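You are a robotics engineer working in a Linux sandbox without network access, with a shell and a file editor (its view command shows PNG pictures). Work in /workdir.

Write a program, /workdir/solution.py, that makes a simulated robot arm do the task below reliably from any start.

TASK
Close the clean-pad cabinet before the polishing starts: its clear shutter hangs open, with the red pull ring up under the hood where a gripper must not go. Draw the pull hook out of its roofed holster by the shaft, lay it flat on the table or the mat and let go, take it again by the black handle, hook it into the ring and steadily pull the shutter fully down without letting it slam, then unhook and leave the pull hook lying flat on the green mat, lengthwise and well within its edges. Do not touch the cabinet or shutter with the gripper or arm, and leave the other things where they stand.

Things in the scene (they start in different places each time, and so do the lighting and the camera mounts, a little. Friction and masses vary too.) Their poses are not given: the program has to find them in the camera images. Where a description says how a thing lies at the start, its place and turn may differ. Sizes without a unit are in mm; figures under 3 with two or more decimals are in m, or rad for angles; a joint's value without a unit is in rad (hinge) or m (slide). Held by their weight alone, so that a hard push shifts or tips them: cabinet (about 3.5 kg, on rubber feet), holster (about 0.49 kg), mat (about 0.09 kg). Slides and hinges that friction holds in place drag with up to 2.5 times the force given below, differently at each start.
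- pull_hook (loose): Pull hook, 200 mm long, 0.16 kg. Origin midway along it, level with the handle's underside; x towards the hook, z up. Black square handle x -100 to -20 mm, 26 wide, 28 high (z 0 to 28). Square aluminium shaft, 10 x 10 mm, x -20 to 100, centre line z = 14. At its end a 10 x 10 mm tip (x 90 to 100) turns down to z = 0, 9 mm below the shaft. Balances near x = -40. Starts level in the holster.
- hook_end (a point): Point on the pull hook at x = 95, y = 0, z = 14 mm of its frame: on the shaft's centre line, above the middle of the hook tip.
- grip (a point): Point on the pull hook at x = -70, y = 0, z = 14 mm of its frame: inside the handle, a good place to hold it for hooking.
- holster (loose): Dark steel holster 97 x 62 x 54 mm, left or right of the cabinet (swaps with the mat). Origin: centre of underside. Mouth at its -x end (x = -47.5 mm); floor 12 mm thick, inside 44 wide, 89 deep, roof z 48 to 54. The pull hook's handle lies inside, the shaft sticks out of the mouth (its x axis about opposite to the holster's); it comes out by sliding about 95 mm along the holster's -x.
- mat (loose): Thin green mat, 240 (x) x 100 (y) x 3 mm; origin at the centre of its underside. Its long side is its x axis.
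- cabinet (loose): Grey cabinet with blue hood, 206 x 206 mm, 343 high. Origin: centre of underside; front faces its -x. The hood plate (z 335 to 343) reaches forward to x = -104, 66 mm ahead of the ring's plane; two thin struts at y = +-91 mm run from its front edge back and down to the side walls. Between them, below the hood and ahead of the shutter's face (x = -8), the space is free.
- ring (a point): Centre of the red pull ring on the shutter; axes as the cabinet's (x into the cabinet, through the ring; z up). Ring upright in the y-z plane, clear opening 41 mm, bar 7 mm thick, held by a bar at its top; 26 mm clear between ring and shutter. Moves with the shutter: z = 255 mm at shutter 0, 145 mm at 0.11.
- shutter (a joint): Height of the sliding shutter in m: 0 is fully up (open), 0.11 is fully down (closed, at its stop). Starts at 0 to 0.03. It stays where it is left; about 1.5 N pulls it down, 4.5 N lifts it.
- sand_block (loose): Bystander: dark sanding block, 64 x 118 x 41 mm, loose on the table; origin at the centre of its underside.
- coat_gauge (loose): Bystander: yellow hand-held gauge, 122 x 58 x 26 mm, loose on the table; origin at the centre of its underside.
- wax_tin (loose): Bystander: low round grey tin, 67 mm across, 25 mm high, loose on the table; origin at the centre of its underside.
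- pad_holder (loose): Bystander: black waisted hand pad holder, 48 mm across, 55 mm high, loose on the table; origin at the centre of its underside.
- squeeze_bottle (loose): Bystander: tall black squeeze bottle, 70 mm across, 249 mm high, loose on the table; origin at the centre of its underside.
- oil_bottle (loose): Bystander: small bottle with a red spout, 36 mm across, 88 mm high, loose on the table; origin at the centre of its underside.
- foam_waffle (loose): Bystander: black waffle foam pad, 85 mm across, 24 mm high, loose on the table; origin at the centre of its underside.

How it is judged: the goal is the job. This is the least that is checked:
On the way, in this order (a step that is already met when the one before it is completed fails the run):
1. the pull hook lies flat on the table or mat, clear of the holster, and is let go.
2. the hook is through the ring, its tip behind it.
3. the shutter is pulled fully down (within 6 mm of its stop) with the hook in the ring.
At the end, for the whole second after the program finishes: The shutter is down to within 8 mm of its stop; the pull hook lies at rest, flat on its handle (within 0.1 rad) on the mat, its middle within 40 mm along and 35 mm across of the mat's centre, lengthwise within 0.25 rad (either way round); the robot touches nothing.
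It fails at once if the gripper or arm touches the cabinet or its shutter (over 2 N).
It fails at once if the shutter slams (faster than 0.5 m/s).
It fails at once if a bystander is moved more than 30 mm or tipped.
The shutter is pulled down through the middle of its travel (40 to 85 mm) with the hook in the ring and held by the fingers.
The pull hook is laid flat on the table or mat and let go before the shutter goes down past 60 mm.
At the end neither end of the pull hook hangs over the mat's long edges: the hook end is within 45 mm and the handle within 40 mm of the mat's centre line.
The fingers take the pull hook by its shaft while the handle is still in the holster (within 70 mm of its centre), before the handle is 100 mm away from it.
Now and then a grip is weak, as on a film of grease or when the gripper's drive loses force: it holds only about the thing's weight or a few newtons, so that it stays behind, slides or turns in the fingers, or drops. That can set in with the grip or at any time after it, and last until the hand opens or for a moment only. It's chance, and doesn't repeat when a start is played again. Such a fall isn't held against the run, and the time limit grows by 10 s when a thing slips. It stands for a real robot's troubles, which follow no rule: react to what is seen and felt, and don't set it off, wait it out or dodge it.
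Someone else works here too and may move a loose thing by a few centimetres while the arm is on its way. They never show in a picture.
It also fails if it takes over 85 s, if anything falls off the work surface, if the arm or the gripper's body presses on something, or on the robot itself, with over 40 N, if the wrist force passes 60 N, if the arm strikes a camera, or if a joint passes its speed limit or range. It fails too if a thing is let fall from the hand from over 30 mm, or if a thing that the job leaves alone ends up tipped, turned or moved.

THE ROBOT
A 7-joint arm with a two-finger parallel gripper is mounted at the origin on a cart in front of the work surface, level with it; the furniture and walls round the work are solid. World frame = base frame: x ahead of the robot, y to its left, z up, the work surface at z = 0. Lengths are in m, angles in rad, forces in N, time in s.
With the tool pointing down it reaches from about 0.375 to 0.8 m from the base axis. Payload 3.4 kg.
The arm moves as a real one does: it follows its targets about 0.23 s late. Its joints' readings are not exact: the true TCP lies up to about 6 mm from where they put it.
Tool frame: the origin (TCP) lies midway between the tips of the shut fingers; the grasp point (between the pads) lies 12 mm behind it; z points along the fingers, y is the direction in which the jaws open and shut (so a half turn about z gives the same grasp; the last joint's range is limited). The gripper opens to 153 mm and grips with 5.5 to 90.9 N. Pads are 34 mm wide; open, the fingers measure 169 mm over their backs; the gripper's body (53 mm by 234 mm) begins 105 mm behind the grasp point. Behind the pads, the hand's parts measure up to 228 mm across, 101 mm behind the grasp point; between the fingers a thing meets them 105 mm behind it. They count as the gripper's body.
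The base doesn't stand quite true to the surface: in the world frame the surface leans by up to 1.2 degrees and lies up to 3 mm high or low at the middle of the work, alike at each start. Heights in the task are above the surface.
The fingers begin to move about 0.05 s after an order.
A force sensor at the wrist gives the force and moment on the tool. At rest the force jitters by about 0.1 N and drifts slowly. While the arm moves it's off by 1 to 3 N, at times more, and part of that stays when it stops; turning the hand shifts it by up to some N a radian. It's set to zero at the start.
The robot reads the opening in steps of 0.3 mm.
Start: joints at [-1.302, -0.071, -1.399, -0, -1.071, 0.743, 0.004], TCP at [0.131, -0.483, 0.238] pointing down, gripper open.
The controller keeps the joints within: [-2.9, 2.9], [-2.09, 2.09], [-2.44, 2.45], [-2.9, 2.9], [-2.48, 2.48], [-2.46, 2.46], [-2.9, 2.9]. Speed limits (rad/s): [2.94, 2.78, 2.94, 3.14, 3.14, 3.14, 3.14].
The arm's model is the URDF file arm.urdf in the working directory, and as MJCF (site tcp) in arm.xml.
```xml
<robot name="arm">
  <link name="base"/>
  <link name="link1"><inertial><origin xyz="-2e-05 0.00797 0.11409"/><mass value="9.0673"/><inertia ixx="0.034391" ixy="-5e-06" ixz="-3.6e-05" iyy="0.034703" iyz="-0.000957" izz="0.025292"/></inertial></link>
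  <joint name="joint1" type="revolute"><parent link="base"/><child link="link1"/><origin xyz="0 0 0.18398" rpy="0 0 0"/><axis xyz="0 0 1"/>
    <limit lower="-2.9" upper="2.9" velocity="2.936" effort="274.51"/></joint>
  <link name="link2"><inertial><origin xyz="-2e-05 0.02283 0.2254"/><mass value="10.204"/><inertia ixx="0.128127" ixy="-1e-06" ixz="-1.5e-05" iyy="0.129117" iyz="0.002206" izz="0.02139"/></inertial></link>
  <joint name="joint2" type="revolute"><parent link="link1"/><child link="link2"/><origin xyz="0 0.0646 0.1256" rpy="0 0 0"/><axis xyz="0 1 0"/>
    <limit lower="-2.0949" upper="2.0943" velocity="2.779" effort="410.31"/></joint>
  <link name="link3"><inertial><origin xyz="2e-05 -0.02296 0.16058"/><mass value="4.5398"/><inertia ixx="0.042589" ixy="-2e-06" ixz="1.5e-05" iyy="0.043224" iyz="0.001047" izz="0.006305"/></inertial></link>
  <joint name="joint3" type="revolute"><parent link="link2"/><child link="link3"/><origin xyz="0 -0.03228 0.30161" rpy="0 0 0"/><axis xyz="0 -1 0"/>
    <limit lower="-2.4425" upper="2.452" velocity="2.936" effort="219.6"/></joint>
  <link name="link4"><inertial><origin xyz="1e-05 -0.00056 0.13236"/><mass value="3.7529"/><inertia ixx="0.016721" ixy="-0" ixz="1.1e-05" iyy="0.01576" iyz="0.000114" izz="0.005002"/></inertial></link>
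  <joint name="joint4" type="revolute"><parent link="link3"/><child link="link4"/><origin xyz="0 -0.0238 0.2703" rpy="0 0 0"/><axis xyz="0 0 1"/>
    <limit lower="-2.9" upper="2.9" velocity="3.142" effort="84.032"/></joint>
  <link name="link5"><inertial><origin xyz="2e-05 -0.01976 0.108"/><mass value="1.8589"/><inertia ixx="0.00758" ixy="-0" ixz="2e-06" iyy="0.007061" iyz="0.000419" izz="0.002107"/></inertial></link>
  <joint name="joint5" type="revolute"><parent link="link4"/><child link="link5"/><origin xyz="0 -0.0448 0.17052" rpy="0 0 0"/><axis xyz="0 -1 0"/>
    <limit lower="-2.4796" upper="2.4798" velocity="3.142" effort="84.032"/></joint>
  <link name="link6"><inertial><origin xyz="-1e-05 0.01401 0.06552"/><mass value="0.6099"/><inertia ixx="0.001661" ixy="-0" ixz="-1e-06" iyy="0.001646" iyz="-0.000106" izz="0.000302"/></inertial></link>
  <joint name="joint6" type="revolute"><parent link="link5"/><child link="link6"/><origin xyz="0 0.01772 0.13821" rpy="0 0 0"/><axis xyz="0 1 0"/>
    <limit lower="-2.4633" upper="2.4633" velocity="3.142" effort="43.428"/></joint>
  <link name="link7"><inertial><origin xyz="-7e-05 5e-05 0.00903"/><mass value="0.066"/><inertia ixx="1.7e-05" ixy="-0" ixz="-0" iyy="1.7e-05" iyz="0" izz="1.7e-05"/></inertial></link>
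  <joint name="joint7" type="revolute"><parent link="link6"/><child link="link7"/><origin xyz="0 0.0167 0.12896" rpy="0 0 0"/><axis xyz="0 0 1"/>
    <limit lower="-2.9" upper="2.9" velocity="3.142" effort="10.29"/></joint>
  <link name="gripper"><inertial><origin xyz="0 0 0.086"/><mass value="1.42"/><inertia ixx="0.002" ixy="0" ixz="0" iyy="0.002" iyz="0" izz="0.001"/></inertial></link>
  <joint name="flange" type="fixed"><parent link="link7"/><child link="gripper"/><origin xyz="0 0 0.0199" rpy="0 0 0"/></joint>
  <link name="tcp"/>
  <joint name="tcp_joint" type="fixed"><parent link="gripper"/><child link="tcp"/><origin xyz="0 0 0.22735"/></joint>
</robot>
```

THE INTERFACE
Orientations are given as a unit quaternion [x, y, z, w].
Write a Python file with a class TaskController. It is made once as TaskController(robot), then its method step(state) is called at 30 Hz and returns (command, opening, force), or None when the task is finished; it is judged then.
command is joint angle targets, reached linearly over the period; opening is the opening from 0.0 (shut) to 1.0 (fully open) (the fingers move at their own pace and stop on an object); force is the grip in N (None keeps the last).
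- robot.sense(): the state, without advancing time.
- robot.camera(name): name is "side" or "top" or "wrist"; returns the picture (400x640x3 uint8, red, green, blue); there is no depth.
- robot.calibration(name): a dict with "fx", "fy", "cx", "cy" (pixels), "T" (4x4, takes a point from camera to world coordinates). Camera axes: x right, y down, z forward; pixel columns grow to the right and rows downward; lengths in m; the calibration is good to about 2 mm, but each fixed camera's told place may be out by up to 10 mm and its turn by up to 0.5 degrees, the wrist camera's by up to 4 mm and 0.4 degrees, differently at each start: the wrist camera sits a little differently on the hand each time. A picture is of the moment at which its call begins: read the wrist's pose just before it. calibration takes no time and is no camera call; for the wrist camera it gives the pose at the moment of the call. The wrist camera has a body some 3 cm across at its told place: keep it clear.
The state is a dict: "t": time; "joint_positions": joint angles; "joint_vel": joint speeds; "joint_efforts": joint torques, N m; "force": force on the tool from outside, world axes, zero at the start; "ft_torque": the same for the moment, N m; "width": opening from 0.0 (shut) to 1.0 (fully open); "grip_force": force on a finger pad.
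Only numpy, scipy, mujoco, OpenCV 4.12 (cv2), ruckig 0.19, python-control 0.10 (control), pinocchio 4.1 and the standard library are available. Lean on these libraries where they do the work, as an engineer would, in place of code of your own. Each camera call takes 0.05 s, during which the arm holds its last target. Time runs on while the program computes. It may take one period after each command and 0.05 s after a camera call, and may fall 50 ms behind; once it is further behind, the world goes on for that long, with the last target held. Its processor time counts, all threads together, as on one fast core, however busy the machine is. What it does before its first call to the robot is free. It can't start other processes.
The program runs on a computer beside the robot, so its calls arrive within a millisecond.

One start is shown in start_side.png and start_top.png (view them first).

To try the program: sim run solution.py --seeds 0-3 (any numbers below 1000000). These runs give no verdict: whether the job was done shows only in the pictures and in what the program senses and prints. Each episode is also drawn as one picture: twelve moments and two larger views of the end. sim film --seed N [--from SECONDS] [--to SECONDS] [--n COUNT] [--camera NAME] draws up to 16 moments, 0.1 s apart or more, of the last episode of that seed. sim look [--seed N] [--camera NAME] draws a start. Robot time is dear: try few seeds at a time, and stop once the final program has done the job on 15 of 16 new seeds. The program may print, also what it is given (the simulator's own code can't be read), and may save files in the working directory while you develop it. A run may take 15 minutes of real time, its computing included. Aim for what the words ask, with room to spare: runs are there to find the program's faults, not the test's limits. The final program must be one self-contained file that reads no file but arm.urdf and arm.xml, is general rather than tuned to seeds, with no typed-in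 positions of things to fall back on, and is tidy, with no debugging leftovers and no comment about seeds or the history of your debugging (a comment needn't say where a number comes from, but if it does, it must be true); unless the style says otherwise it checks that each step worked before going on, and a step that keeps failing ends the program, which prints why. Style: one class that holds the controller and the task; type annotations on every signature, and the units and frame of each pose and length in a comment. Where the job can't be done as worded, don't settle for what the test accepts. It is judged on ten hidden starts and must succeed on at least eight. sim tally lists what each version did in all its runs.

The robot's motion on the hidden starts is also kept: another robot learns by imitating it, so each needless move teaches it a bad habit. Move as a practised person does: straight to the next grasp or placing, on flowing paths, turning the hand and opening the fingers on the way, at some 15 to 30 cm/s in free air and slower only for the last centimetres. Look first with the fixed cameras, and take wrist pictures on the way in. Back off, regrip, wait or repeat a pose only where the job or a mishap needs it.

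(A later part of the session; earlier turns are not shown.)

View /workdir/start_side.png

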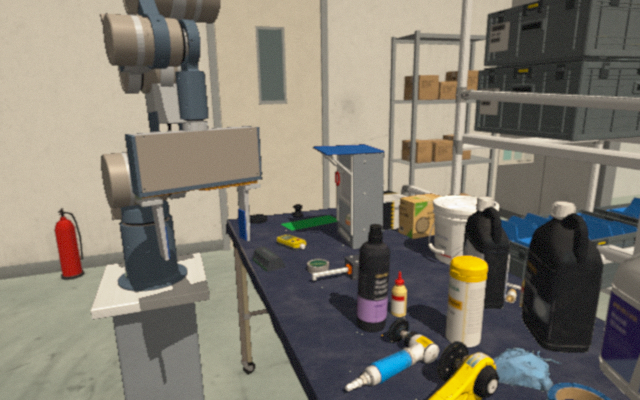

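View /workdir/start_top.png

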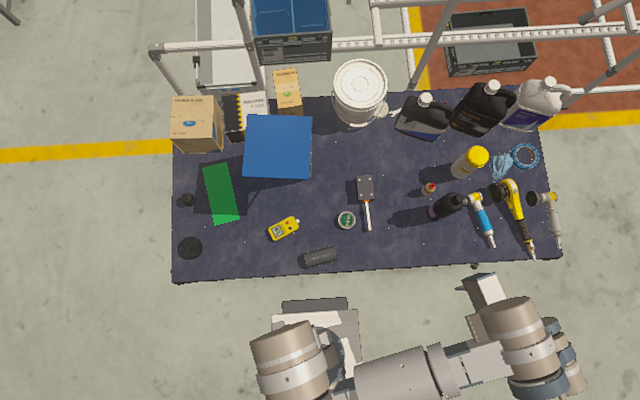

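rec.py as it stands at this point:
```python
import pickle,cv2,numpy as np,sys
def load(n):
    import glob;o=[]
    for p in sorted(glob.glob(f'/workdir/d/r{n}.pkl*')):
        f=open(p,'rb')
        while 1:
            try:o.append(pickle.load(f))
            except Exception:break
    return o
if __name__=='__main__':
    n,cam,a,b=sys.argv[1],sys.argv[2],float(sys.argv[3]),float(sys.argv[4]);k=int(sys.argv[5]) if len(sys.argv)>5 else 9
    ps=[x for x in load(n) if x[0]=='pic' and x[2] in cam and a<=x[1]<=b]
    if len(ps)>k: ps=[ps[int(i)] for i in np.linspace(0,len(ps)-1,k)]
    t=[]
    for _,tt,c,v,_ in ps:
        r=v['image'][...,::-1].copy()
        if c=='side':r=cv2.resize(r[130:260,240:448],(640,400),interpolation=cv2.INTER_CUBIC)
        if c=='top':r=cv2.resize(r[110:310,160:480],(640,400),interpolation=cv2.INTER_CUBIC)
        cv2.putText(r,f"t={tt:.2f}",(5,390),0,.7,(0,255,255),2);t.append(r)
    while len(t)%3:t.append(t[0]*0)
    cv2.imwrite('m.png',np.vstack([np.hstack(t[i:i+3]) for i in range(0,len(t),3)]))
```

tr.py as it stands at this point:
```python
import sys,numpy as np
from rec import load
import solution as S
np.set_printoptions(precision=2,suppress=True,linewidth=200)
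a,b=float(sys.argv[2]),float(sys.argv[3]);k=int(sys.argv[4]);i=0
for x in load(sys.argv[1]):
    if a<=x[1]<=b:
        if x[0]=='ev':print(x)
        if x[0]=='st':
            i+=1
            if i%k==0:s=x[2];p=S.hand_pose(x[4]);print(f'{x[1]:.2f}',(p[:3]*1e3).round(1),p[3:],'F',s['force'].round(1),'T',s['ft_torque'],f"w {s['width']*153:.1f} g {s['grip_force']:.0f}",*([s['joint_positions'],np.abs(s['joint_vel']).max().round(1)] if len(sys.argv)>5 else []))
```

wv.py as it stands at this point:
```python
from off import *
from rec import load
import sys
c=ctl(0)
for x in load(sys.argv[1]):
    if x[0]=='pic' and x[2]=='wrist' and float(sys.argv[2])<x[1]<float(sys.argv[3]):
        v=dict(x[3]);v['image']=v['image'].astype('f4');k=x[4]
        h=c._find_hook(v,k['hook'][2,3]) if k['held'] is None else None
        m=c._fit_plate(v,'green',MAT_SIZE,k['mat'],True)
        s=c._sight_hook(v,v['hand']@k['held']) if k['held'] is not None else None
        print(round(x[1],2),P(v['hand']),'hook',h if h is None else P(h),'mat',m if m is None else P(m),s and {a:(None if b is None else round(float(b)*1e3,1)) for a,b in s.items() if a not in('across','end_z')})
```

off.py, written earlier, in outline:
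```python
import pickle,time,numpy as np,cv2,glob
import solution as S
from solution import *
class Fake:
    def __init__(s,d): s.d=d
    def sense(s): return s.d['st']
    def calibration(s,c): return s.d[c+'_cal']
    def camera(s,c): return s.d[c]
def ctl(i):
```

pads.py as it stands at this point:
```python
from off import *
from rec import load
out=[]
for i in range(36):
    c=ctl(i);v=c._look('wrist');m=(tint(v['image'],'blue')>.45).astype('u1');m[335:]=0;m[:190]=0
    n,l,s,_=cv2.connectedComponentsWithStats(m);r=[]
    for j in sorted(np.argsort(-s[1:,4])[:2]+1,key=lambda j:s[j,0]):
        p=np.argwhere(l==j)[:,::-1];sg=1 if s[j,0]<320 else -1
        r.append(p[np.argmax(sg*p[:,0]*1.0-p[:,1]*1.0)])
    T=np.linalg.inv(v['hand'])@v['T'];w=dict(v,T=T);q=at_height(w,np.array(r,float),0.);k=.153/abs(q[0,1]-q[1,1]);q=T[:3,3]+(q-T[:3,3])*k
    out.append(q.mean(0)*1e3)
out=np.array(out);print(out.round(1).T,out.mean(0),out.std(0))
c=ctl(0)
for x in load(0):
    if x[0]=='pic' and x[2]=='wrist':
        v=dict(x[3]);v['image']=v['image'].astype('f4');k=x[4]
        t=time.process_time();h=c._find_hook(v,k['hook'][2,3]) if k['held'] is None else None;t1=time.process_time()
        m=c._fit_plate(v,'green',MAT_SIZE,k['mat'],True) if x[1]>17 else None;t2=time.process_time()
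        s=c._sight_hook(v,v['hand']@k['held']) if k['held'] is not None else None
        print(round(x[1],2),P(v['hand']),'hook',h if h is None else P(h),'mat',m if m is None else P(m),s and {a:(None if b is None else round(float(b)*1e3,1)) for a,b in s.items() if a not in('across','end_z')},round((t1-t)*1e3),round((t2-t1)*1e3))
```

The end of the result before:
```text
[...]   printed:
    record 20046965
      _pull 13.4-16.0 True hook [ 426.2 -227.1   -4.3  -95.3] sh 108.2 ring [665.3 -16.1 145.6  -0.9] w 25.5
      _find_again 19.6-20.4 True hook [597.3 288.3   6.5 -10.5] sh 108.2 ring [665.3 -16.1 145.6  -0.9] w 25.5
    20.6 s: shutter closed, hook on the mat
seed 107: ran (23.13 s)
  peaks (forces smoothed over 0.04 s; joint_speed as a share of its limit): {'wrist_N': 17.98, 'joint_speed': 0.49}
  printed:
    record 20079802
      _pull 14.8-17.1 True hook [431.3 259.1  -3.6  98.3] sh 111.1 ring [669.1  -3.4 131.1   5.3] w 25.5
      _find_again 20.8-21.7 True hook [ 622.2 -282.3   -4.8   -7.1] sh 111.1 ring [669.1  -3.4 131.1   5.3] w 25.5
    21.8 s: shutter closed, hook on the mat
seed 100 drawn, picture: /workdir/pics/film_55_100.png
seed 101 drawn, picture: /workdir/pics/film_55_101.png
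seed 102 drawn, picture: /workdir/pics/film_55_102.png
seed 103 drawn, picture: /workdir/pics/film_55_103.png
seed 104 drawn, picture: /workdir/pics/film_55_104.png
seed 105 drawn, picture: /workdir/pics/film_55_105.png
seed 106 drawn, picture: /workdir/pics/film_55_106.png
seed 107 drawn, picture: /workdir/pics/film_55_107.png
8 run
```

```bash
cd /workdir; python3 - <<'E'
from rec import load
import numpy as np
for n in (19928581,19928721,20079802):
  L=[x for x in load(n) if x[0]=='st'];print([(round(x[1],2),x[2]['force'].round(0).tolist()) for x in L if np.linalg.norm(x[2]['force'])>15])
E
python3 tr.py 19928584 4.5 7.2 3; python3 wv.py 19928584 4 9; python3 tr.py 20014135 16 27 4; python3 rec.py 19928584 wrist 4 8 9
```

View /workdir/m.png

```text
[(5.68, [-2.0, 1.0, 15.0]), (5.72, [-3.0, 1.0, 15.0]), (5.75, [-3.0, 1.0, 15.0]), (5.78, [-3.0, 1.0, 15.0]), (5.82, [-4.0, 1.0, 16.0]), (8.53, [-4.0, 1.0, 28.0]), (8.57, [-12.0, 2.0, 22.0]), (8.6, [-16.0, 3.0, 23.0]), (8.63, [-22.0, 4.0, 35.0]), (8.67, [-27.0, 4.0, 40.0]), (10.65, [-2.0, -7.0, 29.0]), (10.73, [-4.0, -7.0, 26.0]), (10.77, [-1.0, -6.0, 25.0]), (10.8, [1.0, -3.0, 20.0]), (10.83, [1.0, -1.0, 17.0]), (10.87, [1.0, -1.0, 16.0]), (21.93, [-4.0, 0.0, 15.0])]
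[(20.47, [-8.0, -4.0, 19.0]), (20.5, [-7.0, -4.0, 23.0])]
[(20.65, [-6.0, 4.0, 23.0])]
4.60 [ 465.9 -299.3   21.6] [-2.96  0.48  0.32] F [-2.2 -1.9 -0.1] T [ 0.3   0.54 -0.12] w 9.7 g 26
4.70 [ 454.2 -299.5   21.3] [-2.96  0.48  0.32] F [-2.5 -2.  -0.7] T [ 0.32  0.58 -0.13] w 9.7 g 26
4.85 [ 434.7 -300.4   21. ] [-2.97  0.48  0.32] F [-3.  -1.8 -0.6] T [ 0.32  0.66 -0.15] w 9.7 g 26
4.95 [ 422.4 -300.7   21.1] [-2.97  0.48  0.32] F [-3.6 -2.2 -1.2] T [ 0.34  0.69 -0.14] w 9.7 g 26
5.10 [ 402.4 -301.    20.9] [-2.96  0.48  0.31] F [-3.9 -2.4 -0.2] T [ 0.34  0.77 -0.16] w 9.7 g 26
5.20 [ 392.  -300.6   20.4] [-2.95  0.47  0.31] F [-3.4 -2.2 -0.1] T [ 0.25  0.82 -0.19] w 9.7 g 26
5.30 [ 384.1 -298.3   19.3] [-2.91  0.47  0.3 ] F [-2.8 -2.2  0.3] T [ 0.12  0.57 -0.31] w 9.1 g 75
5.45 [ 376.1 -298.    18.2] [-2.83  0.47  0.27] F [-2.6 -3.6  0.5] T [-0.17  0.39 -0.57] w 9.1 g 75
5.55 [ 373.  -296.1   17.6] [-2.75  0.47  0.25] F [-1.9 -3.1  0.8] T [-0.15  0.28 -0.5 ] w 9.1 g 75
5.70 [ 369.3 -294.7   17.7] [-2.63  0.48  0.22] F [-2.3 -3.3  1.1] T [-0.28  0.3  -0.53] w 9.1 g 75
5.80 [ 367.1 -291.6   17.7] [-2.55  0.48  0.2 ] F [-1.9 -3.6  0.4] T [-0.24  0.31 -0.46] w 9.1 g 75
('ev', 5.9167, '_set_down')
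5.95 [ 363.1 -288.6   17.3] [-2.42  0.48  0.17] F [-1.5 -2.7  0.6] T [-0.29  0.26 -0.42] w 9.1 g 75
6.05 [ 363.5 -292.4   17.8] [-2.39  0.48  0.16] F [-1.8 -3.7  0.6] T [-0.14  0.62  0.09] w 9.1 g 75
6.15 [ 363.5 -290.1   17.2] [-2.42  0.48  0.17] F [-3.2 -3.2  1.2] T [-0.33  0.68 -0.17] w 9.1 g 75
6.25 [ 362.4 -284.9   14.9] [-2.43  0.48  0.17] F [-3.7 -2.7  1.4] T [-0.25  0.53 -0.29] w 9.1 g 75
6.35 [ 362.7 -285.2   14.3] [-2.44  0.48  0.17] F [-2.8 -1.3  1.1] T [0.18 0.41 0.12] w 9.1 g 75
6.45 [ 363.7 -287.    14.2] [-2.44  0.48  0.18] F [-2.5 -0.5  1.5] T [0.37 0.4  0.34] w 9.1 g 75
6.55 [ 364.1 -288.2   13. ] [-2.45  0.48  0.18] F [-3.  -0.6  1.9] T [0.47 0.35 0.42] w 9.1 g 75
6.65 [ 364.1 -288.5   11.5] [-2.45  0.48  0.18] F [-3.4 -0.6  2.7] T [0.58 0.27 0.45] w 9.1 g 75
('ev', 6.7167, '_release')
6.75 [ 364.2 -288.7   10.4] [-2.45  0.48  0.18] F [-3.9 -0.7  3.4] T [0.71 0.2  0.53] w 9.1 g 75
('ev', 6.85, '_find_again')
6.85 [ 364.2 -289.5    9.4] [-2.45  0.48  0.18] F [-2.3 -2.  -0.4] T [-0.27  0.73 -0.11] w 19.6 g 0
6.95 [ 364.2 -289.3    9.8] [-2.45  0.48  0.18] F [-2.1 -2.1 -0.5] T [-0.27  0.7  -0.1 ] w 40.5 g 0
7.05 [ 364.3 -288.9   11. ] [-2.45  0.48  0.18] F [-2.1 -2.  -0.4] T [-0.28  0.72 -0.12] w 49.0 g 0
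7.15 [ 363.9 -288.2   13.3] [-2.45  0.49  0.17] F [-2.2 -2.1 -0.6] T [-0.29  0.76 -0.11] w 50.1 g 0
4.17 [ 479.3 -298.9   18.7 -169.9] hook None mat None {'offset': -2.6, 'slope': -9.2, 'collar': None, 'end': 0.4}
4.45 [ 477.3 -299.4   21.5 -169.7] hook None mat None {'offset': -2.4, 'slope': -11.3, 'collar': None, 'end': 0.4}
4.73 [ 449.8 -299.7   21.2 -169.9] hook None mat None {'offset': -2.4, 'slope': -11.3, 'collar': None, 'end': 0.3}
5.02 [ 413.4 -300.9   21.1 -169.9] hook None mat None {'offset': 10.4, 'slope': -147.8, 'collar': None, 'end': -0.0}
5.3 [ 384.1 -298.3   19.3 -166.6] hook None mat None {'offset': -2.2, 'slope': 3.3, 'collar': None, 'end': 1.4}
5.58 [ 372.1 -295.7   17.6 -156. ] hook None mat None {'offset': -1.9, 'slope': -0.5, 'collar': None, 'end': 1.5}
5.87 [ 365.5 -289.7   17.5 -142.8] hook None mat None {'offset': -2.0, 'slope': -0.5, 'collar': None, 'end': -13.9}
7.72 [ 365.  -290.5   75.8 -140.1] hook [ 435.1 -243.3  -20.8 -144.6] mat None None
8.0 [ 363.6 -287.9   78.2 -140.6] hook [ 433.5 -244.1  -19.2 -144.5] mat None None
8.28 [ 359.8 -278.8   77.5 -142.1] hook [ 431.7 -246.2  -19.3 -144.6] mat None None
8.78 [ 395.6 -259.4   94.  -143.7] hook [ 421.9 -251.4   -8.7 -144.5] mat None None
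16.10 [539.7  10.2 182.3] [-0.01 -0.35  0.  ] F [-7.5 -1.1 -0.2] T [ 0.27 -0.14  0.52] w 25.5 g 75
16.28 [539.5  10.2 170.1] [-0.01 -0.35  0.  ] F [-7.1 -0.8 -0.5] T [ 0.16 -0.27  0.41] w 25.5 g 75
16.42 [539.6  10.3 161.5] [-0.01 -0.35  0.  ] F [-7.5 -0.5 -0. ] T [ 0.27 -0.16  0.52] w 25.5 g 75
16.60 [539.5  10.1 149.6] [-0.01 -0.35  0.  ] F [-7.5 -0.5 -0.3] T [ 0.33 -0.18  0.58] w 25.5 g 75
16.73 [539.6  10.1 140.8] [-0.01 -0.35  0.  ] F [-6.8  0.1 -0.3] T [ 0.36 -0.23  0.56] w 25.5 g 75
16.87 [537.9   9.6 131.3] [-0.01 -0.35 -0.  ] F [-6.8 -2.2 -3.5] T [-0.02  0.47  0.25] w 25.5 g 75
17.00 [538.    9.6 126. ] [-0.01 -0.35 -0.  ] F [-7.3 -2.1 -3.4] T [-0.01  0.49  0.23] w 25.5 g 75
17.13 [538.9   9.7 123.6] [-0.01 -0.35 -0.  ] F [-7.2 -2.3 -3.2] T [-0.01  0.43  0.27] w 25.5 g 75
17.27 [539.2   9.7 121.1] [-0.01 -0.35 -0.  ] F [-7.  -2.3 -3.4] T [-0.01  0.44  0.25] w 25.5 g 75
17.40 [539.2   9.7 118.2] [-0.01 -0.35 -0.  ] F [-7.1 -2.  -3.1] T [-0.03  0.47  0.24] w 25.5 g 75
17.53 [539.2   9.7 115.5] [-0.01 -0.35 -0.  ] F [-7.1 -2.  -3.1] T [-0.    0.46  0.24] w 25.5 g 75
17.67 [539.3   9.7 112.9] [-0.01 -0.35 -0.  ] F [-7.  -2.1 -3.3] T [-0.01  0.44  0.24] w 25.5 g 75
17.80 [539.1   9.7 111. ] [-0.01 -0.35 -0.  ] F [-7.2 -2.2 -3.1] T [-0.01  0.47  0.25] w 25.5 g 75
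('ev', 17.95, '_unhook')
17.98 [539.3   9.8 110.6] [-0.01 -0.35 -0.  ] F [-7.2 -2.2 -3. ] T [-0.01  0.43  0.24] w 25.5 g 75
18.12 [539.4   9.8 110.6] [-0.01 -0.35 -0.  ] F [-7.2 -2.3 -3.1] T [-0.02  0.45  0.25] w 25.5 g 75
18.25 [538.6   9.8 111.1] [-0.01 -0.35 -0.  ] F [-7.2 -2.3 -3.8] T [-0.03  0.49  0.26] w 25.5 g 75
18.38 [538.4   9.9 117.6] [-0.01 -0.35 -0.  ] F [-7.3 -2.2 -3.4] T [-0.04  0.47  0.27] w 25.5 g 75
18.52 [540.4  10.  126.7] [-0.01 -0.35  0.  ] F [-6.8 -2.2 -2.5] T [-0.01  0.39  0.25] w 25.5 g 75
18.65 [539.4  10.  130.1] [-0.01 -0.35  0.  ] F [-6.5 -2.2 -2.9] T [0.   0.4  0.25] w 25.5 g 75
18.78 [532.6  10.1 130.1] [-0.01 -0.35  0.  ] F [-6.9 -1.9 -2.5] T [-0.01  0.38  0.25] w 25.5 g 75
('ev', 18.8833, '_lay_on_mat')
18.92 [520.3  10.4 129.5] [-0.01 -0.35  0.  ] F [-7.3 -1.8 -3.2] T [-0.01  0.44  0.25] w 25.5 g 75
19.10 [503.8  10.6 129.7] [-0.01 -0.35  0.  ] F [-6.7 -2.2 -3.7] T [0.04 0.46 0.25] w 25.5 g 75
19.28 [492.2   3.6 129.3] [-0.   -0.35 -0.  ] F [-7.7 -1.2 -3.3] T [0.05 0.53 0.27] w 25.5 g 75
19.42 [489.9 -13.  127.8] [ 0.01 -0.33 -0.  ] F [-6.8 -1.5 -3.4] T [0.12 0.48 0.3 ] w 25.5 g 75
19.60 [491.4 -55.2 124.6] [ 0.01 -0.31 -0.  ] F [-6.7 -2.5 -3.4] T [-0.03  0.35  0.22] w 25.5 g 75
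19.73 [492.5 -88.8 122. ] [ 0.02 -0.29 -0.  ] F [-7.2 -0.6 -3.6] T [0.04 0.36 0.26] w 25.5 g 75
19.92 [ 494.7 -139.8  118.7] [ 0.03 -0.26 -0.  ] F [-6.7 -1.8 -3.3] T [-0.01  0.27  0.21] w 25.5 g 75
20.05 [ 496.3 -174.9  116. ] [ 0.04 -0.23 -0.  ] F [-7.5 -2.5 -3.3] T [-0.01  0.29  0.22] w 25.5 g 75
20.23 [ 504.4 -219.2  113. ] [ 0.05 -0.21 -0.  ] F [-7.  -3.3 -1. ] T [0.01 0.32 0.24] w 25.5 g 75
20.42 [ 523.9 -260.9  108.7] [ 0.06 -0.18  0.  ] F [-5.3 -3.7 -1.2] T [-0.06  0.15  0.22] w 25.5 g 75
20.55 [ 538.3 -287.7  102.7] [ 0.07 -0.17  0.  ] F [-5.9 -2.5 -2.1] T [-0.03  0.18  0.23] w 25.5 g 75
20.73 [ 554.5 -314.    92. ] [ 0.08 -0.15 -0.  ] F [-5.3 -4.1 -2.5] T [-0.13 -0.02  0.18] w 25.5 g 75
('ev', 20.8667, '_set_down')
20.87 [ 558.8 -320.3   77.6] [ 0.08 -0.15 -0.  ] F [-5.3 -3.3 -1.8] T [-0.06  0.05  0.22] w 25.5 g 75
21.00 [ 558.4 -320.7   56.2] [ 0.08 -0.14  0.  ] F [-6.2 -1.9 -1.9] T [0.01 0.1  0.21] w 25.5 g 75
21.13 [ 557.6 -320.4   35. ] [ 0.08 -0.14  0.  ] F [-7.9 -2.9  1.8] T [ 0.1  -0.3   0.21] w 25.5 g 75
21.27 [ 557.4 -320.3   21. ] [ 0.08 -0.14  0.  ] F [-5.5 -3.2 -3.1] T [-0.07 -0.12  0.18] w 26.1 g 8
21.40 [ 557.3 -320.2   23.6] [ 0.08 -0.14  0.  ] F [-6.  -1.8 -1.9] T [0.04 0.14 0.23] w 26.1 g 8
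21.53 [ 559.2 -321.5   27.6] [ 0.08 -0.15 -0.  ] F [-6.3 -2.8 -1.4] T [0.01 0.1  0.23] w 26.1 g 8
21.67 [ 559.7 -321.8   24.7] [ 0.08 -0.15 -0.  ] F [-5.9 -2.2 -1.5] T [0.02 0.09 0.22] w 26.1 g 8
21.80 [ 559.1 -321.3   18.1] [ 0.08 -0.14 -0.  ] F [-6.4 -3.1 -0.7] T [ 0.02 -0.02  0.21] w 26.1 g 8
21.93 [ 558.8 -321.1   12.4] [ 0.08 -0.14  0.  ] F [-6.3 -3.2 -1.3] T [ 0.01 -0.01  0.19] w 26.1 g 8
22.07 [ 558.9 -321.     9.5] [ 0.08 -0.14  0.  ] F [-6.4 -2.7 -1.2] T [ 0.05 -0.03  0.21] w 26.1 g 8
('ev', 22.1667, '_release')
22.20 [ 559.4 -321.2    9.1] [ 0.08 -0.14 -0.  ] F [-6.3 -2.7 -0.7] T [ 0.05 -0.03  0.24] w 25.5 g 75
('ev', 22.3, '_find_again')
22.33 [ 559.5 -321.2    9.1] [ 0.08 -0.14 -0.  ] F [-6.  -2.7 -0.6] T [0.02 0.04 0.21] w 42.5 g 0
22.47 [ 559.5 -321.2    9.1] [ 0.08 -0.14 -0.  ] F [-6.  -2.7 -0.5] T [0.02 0.05 0.22] w 56.9 g 0
22.60 [ 558.6 -320.6   10.3] [ 0.08 -0.14  0.  ] F [-6.6 -2.8 -1.6] T [0.02 0.07 0.24] w 58.1 g 0
22.73 [ 558.1 -320.    19.8] [ 0.08 -0.14  0.  ] F [-6.1 -2.7 -1.4] T [0.03 0.08 0.24] w 58.1 g 0
22.87 [ 559.6 -320.7   38.8] [ 0.08 -0.14  0.  ] F [-6.7 -1.9 -0.5] T [0.02 0.04 0.2 ] w 58.1 g 0
23.00 [ 560.7 -321.7   59.4] [ 0.08 -0.15 -0.  ] F [-6.3 -2.3 -0.4] T [0.02 0.04 0.23] w 58.1 g 0
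23.13 [ 561.1 -322.1   73.5] [ 0.08 -0.15 -0.  ] F [-6.1 -2.5 -0.4] T [0.02 0.03 0.23] w 58.1 g 0
23.37 [ 559.1 -320.9   78.1] [ 0.08 -0.14  0.  ] F [-6.4 -2.8 -0.5] T [0.02 0.06 0.21] w 58.1 g 0
23.50 [ 558.7 -320.6   79. ] [ 0.08 -0.14  0.  ] F [-6.1 -3.2 -0.9] T [0.   0.01 0.22] w 58.1 g 0
23.63 [ 555.2 -318.3   82.5] [ 0.08 -0.14  0.  ] F [-5.5 -3.1 -0.8] T [-0.04 -0.01  0.22] w 58.1 g 0
23.77 [ 542.7 -310.8   90.2] [ 0.08 -0.14  0.  ] F [-5.4 -3.2 -0.7] T [-0.03 -0.02  0.22] w 58.1 g 0
23.90 [ 521.7 -298.8  103.3] [ 0.08 -0.14  0.  ] F [-5.3 -3.3 -0.4] T [-0.    0.03  0.23] w 58.1 g 0
24.03 [ 496.2 -284.3  119.7] [ 0.08 -0.14  0.  ] F [-6.3 -2.6 -1.1] T [0.01 0.05 0.23] w 58.1 g 0
24.17 [ 469.2 -269.1  136.9] [ 0.08 -0.14  0.  ] F [-6.1 -2.5 -0.3] T [0.02 0.04 0.21] w 58.1 g 0
24.30 [ 441.8 -253.6  154. ] [ 0.08 -0.14 -0.  ] F [-5.4 -3.  -1.5] T [0.01 0.05 0.22] w 58.1 g 0
24.43 [ 414.3 -238.   171. ] [ 0.08 -0.14 -0.  ] F [-6.3 -3.3 -1.3] T [0.03 0.04 0.23] w 58.1 g 0
24.57 [ 386.8 -222.3  188.1] [ 0.08 -0.14 -0.  ] F [-5.7 -2.5 -1.5] T [0.02 0.05 0.24] w 58.1 g 0
24.70 [ 359.4 -206.5  205.1] [ 0.08 -0.14 -0.  ] F [-6.4 -3.3 -0.9] T [0.   0.08 0.22] w 58.1 g 0
24.83 [ 332.7 -191.3  221.8] [ 0.08 -0.14 -0.  ] F [-6.8 -2.7 -1. ] T [0.02 0.1  0.22] w 58.1 g 0
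24.97 [ 310.2 -178.6  236.2] [ 0.08 -0.15 -0.  ] F [-7.3 -2.3 -0.1] T [0.05 0.12 0.22] w 58.1 g 0
25.10 [ 295.8 -170.4  245.4] [ 0.08 -0.15 -0.  ] F [-6.3 -2.5  0.4] T [0.05 0.13 0.23] w 58.1 g 0
25.23 [ 289.6 -166.6  248.9] [ 0.08 -0.15 -0.  ] F [-6.9 -2.8 -0.2] T [0.03 0.1  0.21] w 58.1 g 0
('ev', 25.4667, '_take_handle')
25.37 [ 287.4 -165.1  249.2] [ 0.08 -0.14 -0.  ] F [-6.3 -2.9 -0.9] T [0.03 0.06 0.21] w 58.1 g 0
25.60 [ 286.4 -164.4  249.4] [ 0.08 -0.14  0.  ] F [-6.4 -2.7 -0.5] T [0.02 0.07 0.23] w 58.1 g 0
25.73 [ 286.9 -164.6  249.2] [ 0.08 -0.14  0.  ] F [-6.6 -2.7  0.1] T [0.06 0.1  0.25] w 58.1 g 0
25.87 [ 293.5 -168.1  246.3] [ 0.08 -0.15 -0.  ] F [-6.6 -2.3 -0.4] T [0.07 0.12 0.24] w 58.1 g 0
26.00 [ 309.  -176.5  238.8] [ 0.08 -0.16 -0.  ] F [-6.8 -2.2 -0.7] T [0.04 0.12 0.24] w 58.1 g 0
26.13 [ 332.  -189.   226.9] [ 0.08 -0.18  0.  ] F [-6.6 -1.6 -0.9] T [0.01 0.11 0.25] w 58.1 g 0
26.27 [ 358.7 -203.5  212.8] [ 0.08 -0.2   0.  ] F [-6.7 -3.8 -1.2] T [0.02 0.14 0.22] w 58.1 g 0
26.40 [ 386.8 -218.8  198.2] [ 0.08 -0.22  0.  ] F [-6.6 -3.3 -1.8] T [-0.01  0.16  0.24] w 58.1 g 0
26.53 [ 415.4 -234.4  183.5] [ 0.07 -0.24  0.  ] F [-6.8 -3.4 -0.6] T [-0.01  0.18  0.24] w 58.1 g 0
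26.72 [ 453.2 -255.1  163.8] [ 0.07 -0.26  0.  ] F [-7.6 -2.  -1.6] T [0.01 0.26 0.27] w 58.1 g 0
26.90 [ 492.  -276.3  144.3] [ 0.07 -0.29  0.  ] F [-7.6 -2.4 -1.1] T [-0.01  0.28  0.24] w 58.1 g 0
```

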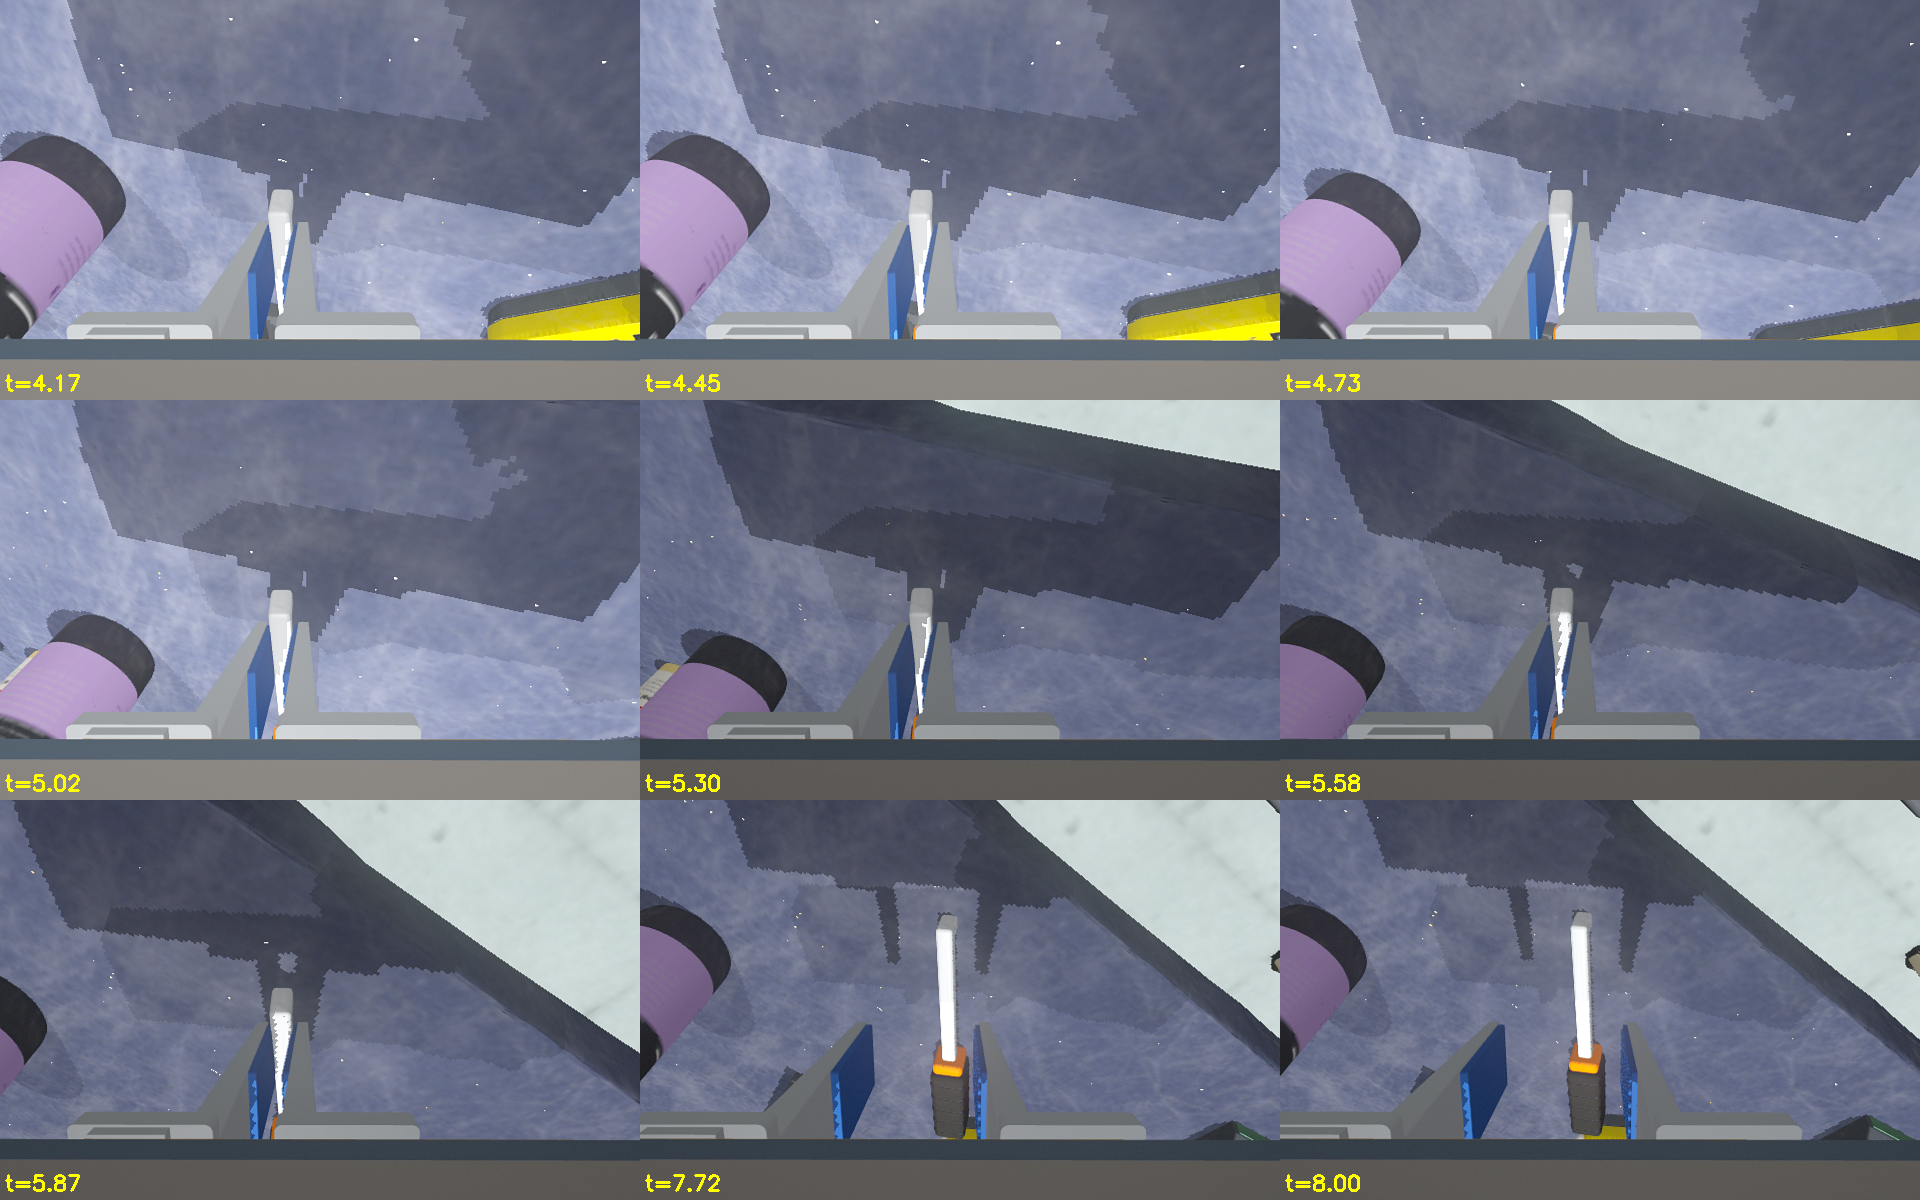

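```bash
cd /workdir; cat > pads.py <<'E'
from off import *
out=[]
for i in range(36):
    c=ctl(i);v=c._look('wrist');r=[]
    zs=np.arange(-.02,.02,.00025)
    for sg in (1,-1):
        g=np.stack(np.broadcast_arrays(np.linspace(-.009,.009,10)[:,None],sg*c._width()/2,zs),-1)
        b=tint(sample(v,apply(v['hand'],g)),'blue')
        e=zs[-1]-.00025*(b>.48).sum(1)
        r+= [np.median(e)*1e3,e.std()*1e3,b[:,-5].mean(),b[:,5].mean()]
    out.append(r)
out=np.array(out);print(out.round(2),out.mean(0),out.std(0))
eye=apply(np.linalg.inv(v['hand']),v['T'][:3,3]);print(eye)
k=[eye[2]/(s*.0765-eye[1]) for s in(1,-1)];A=np.array([[k[0],1],[k[1],1]]);sol=np.linalg.solve(A,(out[:,[0,4]]-out[:,[0,4]].mean(0)).T);print(sol.round(1),sol.std(1))
E
python3 pads.py; python3 rec.py 20014135 wrist,top 22.5 25.5 6
```

View /workdir/m.png

```text
[[  0.     0.2    0.59   0.21   7.25   0.97   0.56  -0.02]
 [  2.75   0.19   0.55   0.18   5.     1.17   0.55  -0.04]
 [  7.     0.18   0.55   0.15  19.75   0.     0.32  -0.08]
 [ -2.12   0.32   0.56   0.17  19.75   1.18   0.41   0.05]
 [ -2.     0.17   0.55   0.19   6.     1.02   0.57  -0.04]
 [  1.25   0.16   0.59   0.2    9.75   0.92   0.59   0.02]
 [ -3.25   0.16   0.55   0.17   5.13   0.87   0.55   0.05]
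 [  3.38   0.17   0.57   0.18   0.25   1.19   0.58   0.01]
 [  3.75   0.16   0.55   0.17   0.13   0.89   0.55   0.05]
 [  4.5    0.15   0.55   0.17  -9.25   1.03   0.55  -0.08]
 [ 19.5    0.34   0.46   0.11  19.75   0.     0.34   0.03]
 [ -4.75   0.16   0.57   0.2    7.     0.86   0.59  -0.03]
 [  0.     0.16   0.54   0.14  19.75   0.     0.3   -0.05]
 [  4.5    0.16   0.57   0.2    3.13   1.14   0.57   0.01]
 [ -1.37   1.67   0.52   0.15  19.75   0.     0.41  -0.02]
 [ 19.75   0.     0.43   0.11  19.75   3.51   0.41   0.04]
 [  4.     0.19   0.56   0.18   4.13   0.93   0.55  -0.05]
 [ 10.75   4.66   0.5    0.14  19.75   0.     0.29   0.05]
 [  2.     0.18   0.53   0.18   7.75   1.03   0.54  -0.07]
 [  5.     0.12   0.55   0.15  -4.5    1.21   0.56  -0.03]
 [  2.25   0.17   0.56   0.16  16.13   2.86   0.47  -0.04]
 [  0.38   0.17   0.57   0.19   6.13   1.09   0.57  -0.02]
 [ -2.25   0.22   0.57   0.2    4.25   0.93   0.57   0.06]
 [  2.5    0.24   0.53   0.15   8.25   1.07   0.55  -0.09]
 [  6.38   0.26   0.56   0.15 -10.37   1.27   0.56   0.03]
 [  6.88   0.13   0.57   0.15  -7.25   0.91   0.57  -0.05]
 [  3.88   0.23   0.57   0.2   -0.12   1.11   0.57  -0.01]
 [ -7.25   0.24   0.57   0.21  11.25   0.97   0.58   0.  ]
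 [  2.25   0.12   0.57   0.22  -4.37   1.12   0.58   0.01]
 [  2.     0.16   0.57   0.17   5.75   0.99   0.57  -0.06]
 [ -0.5    0.18   0.57   0.2    0.25   1.16   0.57  -0.01]
 [ -6.5    0.22   0.57   0.17  14.88   1.79   0.51  -0.03]
 [  4.13   0.2    0.58   0.18   2.38   1.24   0.59   0.02]
 [ -3.     0.25   0.53   0.18   1.63   1.09   0.56  -0.03]
 [  3.5    0.2    0.55   0.16  -0.62   1.07   0.56  -0.  ]
 [  0.25   0.16   0.57   0.18   2.25   1.22   0.58  -0.  ]] [ 2.4861  0.3512  0.5506  0.1731  6.3993  1.0497  0.5213 -0.0115] [5.622  0.7702 0.0321 0.0255 8.645  0.6623 0.0874 0.0412]
[ 0.0746 -0.0196  0.2066]
[[-0.6  0.3 -1.5 -3.1 -0.7 -0.8 -0.8  1.2  1.3  3.1  0.6 -1.4 -2.7  0.9 -3.   0.7  0.7 -0.9 -0.3  2.3 -1.7 -0.3 -0.4 -0.3  3.6  3.1  1.4 -2.5  1.8  0.   0.5 -3.   1.  -0.1  1.4  0.3]
 [-1.2 -0.4  7.8  2.1 -3.   0.5 -4.1 -1.7 -1.5 -4.6 15.7 -4.3  3.4  0.   2.5 15.8  0.1 10.2  0.2 -2.5  3.5 -1.4 -3.8  0.7 -3.8 -2.3 -1.6 -4.3 -4.2 -0.5 -4.2 -2.5 -0.5 -5.2 -2.  -2.9]] [1.6923 5.0278]
```

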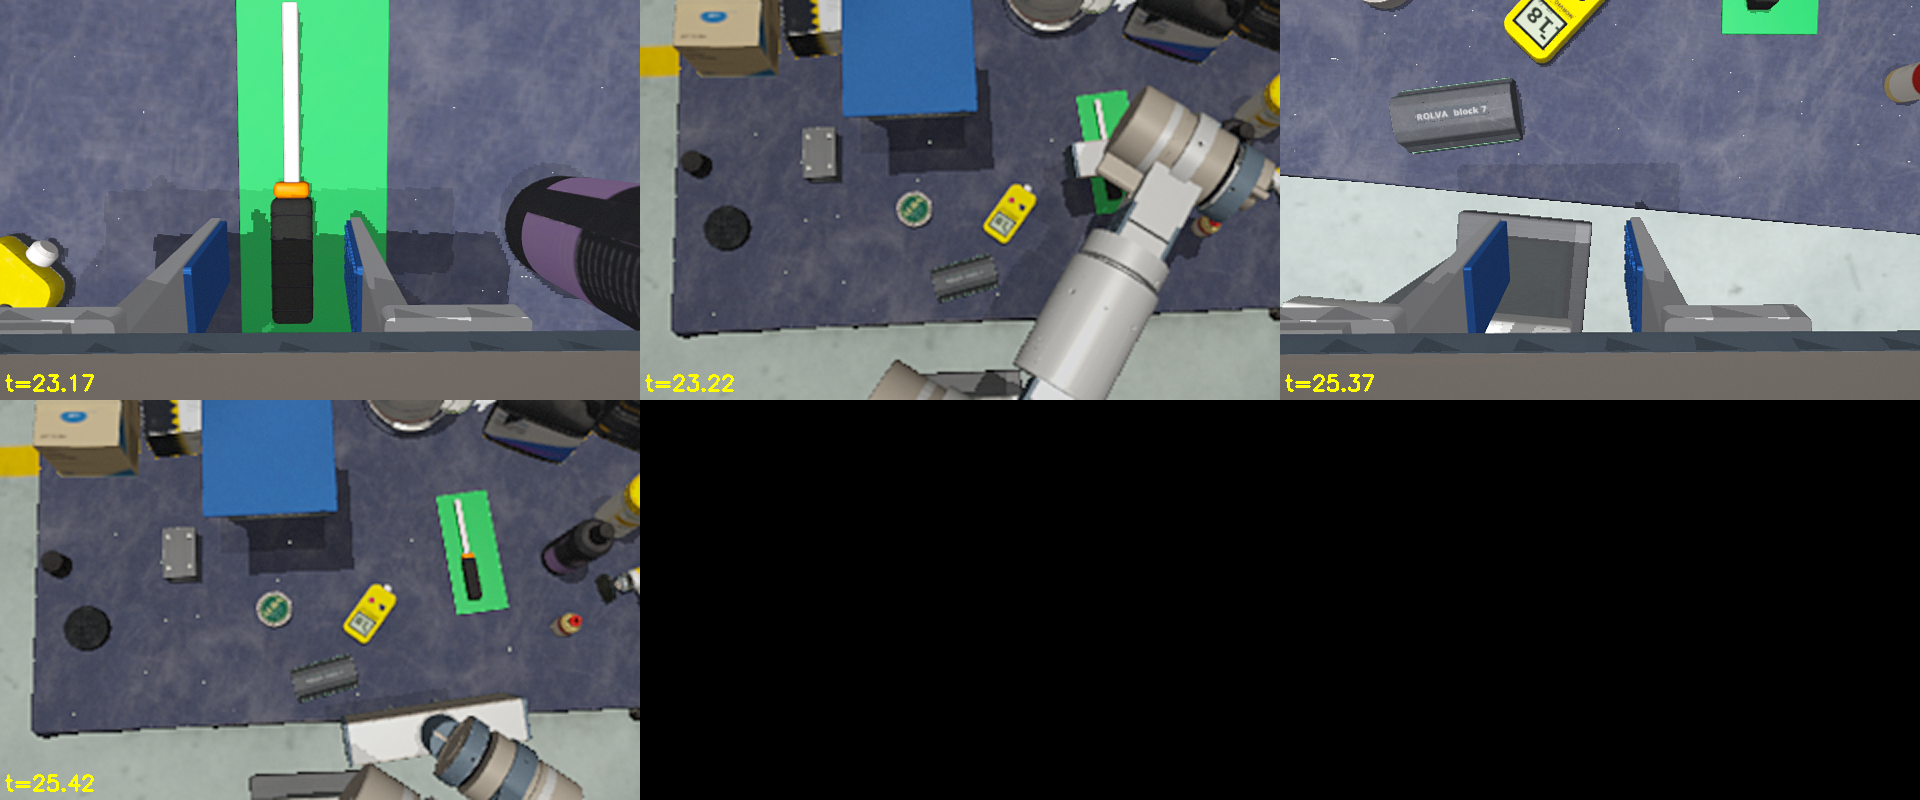

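```bash
cd /workdir; python3 - <<'E'
s=open('pads.py').read()
s=s.replace("zs=np.arange(-.02,.02,.00025)","zs=np.arange(-.025,.03,.00025)")
s=s.replace("b=tint(sample(v,apply(v['hand'],g)),'blue')","col=sample(v,apply(v['hand'],g));b=(col[...,2]-col[...,0])/(col[...,2]+1)")
s=s.replace("(b>.48)","(b>.55)")
open('pads.py','w').write(s)
E
python3 pads.py | tail -22
```

```text
 [  3.5    0.17   0.7    0.2   29.75   1.19   0.44   0.08]
 [  1.75   0.15   0.76   0.21   7.5    1.03   0.75  -0.06]
 [  4.75   0.12   0.78   0.17  -4.75   1.21   0.78  -0.01]
 [  1.88   0.13   0.76   0.19   5.25   1.1    0.66  -0.03]
 [  0.13   0.17   0.78   0.24   5.88   0.92   0.79   0.01]
 [ -2.5    0.22   0.8    0.26   3.63   0.9    0.79   0.1 ]
 [  2.25   0.16   0.75   0.18   8.     1.11   0.75  -0.09]
 [  6.     0.24   0.78   0.18 -10.62   1.28   0.79   0.07]
 [  6.5    0.12   0.75   0.13  -7.87   0.98   0.77  -0.04]
 [  3.63   0.22   0.8    0.25  -0.37   1.11   0.79   0.01]
 [ -7.62   0.17   0.79   0.27  10.63   0.99   0.8    0.03]
 [  2.     0.23   0.78   0.26  -4.75   1.07   0.79   0.03]
 [  1.5    0.17   0.79   0.25   5.13   0.98   0.79  -0.05]
 [ -0.75   0.2    0.79   0.25   0.     1.09   0.79   0.02]
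 [ -7.     0.17   0.77   0.27  14.63   4.71   0.72   0.02]
 [  3.75   0.21   0.79   0.2    2.13   1.23   0.79   0.05]
 [ -3.25   0.16   0.77   0.25   1.38   1.09   0.76   0.01]
 [  3.25   0.12   0.8    0.23  -1.     1.05   0.81   0.04]
 [  0.     0.13   0.79   0.2    2.13   1.21   0.79   0.02]] [1.2917 0.2488 0.7695 0.213  6.7847 1.8215 0.719  0.0132] [ 4.1237  0.3643  0.0382  0.042  10.5385  2.4399  0.1224  0.0528]
[ 0.0746 -0.0196  0.2066]
[[-0.3  0.5 -3.  -1.8 -0.5 -0.5 -0.5  1.5  1.5  3.3 -4.  -1.1 -4.3  1.2 -2.8 -0.2  1.  -3.6 -0.   2.6  0.4 -0.  -0.1 -0.   3.8  3.4  1.6 -2.2  2.1  0.3  0.8 -2.8  1.2  0.2  1.7  0.6]
 [-0.9 -0.1 12.  -0.2 -2.6  0.9 -3.7 -1.2 -1.3 -4.2  8.6 -4.1  7.4  0.4  1.8 13.1  0.4  9.9  0.6 -2.1 -0.2 -1.1 -3.6  1.1 -3.5 -2.2 -1.2 -4.2 -3.8 -0.5 -3.8 -2.3 -0.2 -4.9 -1.7 -2.5]] [2.0169 4.4949]
```

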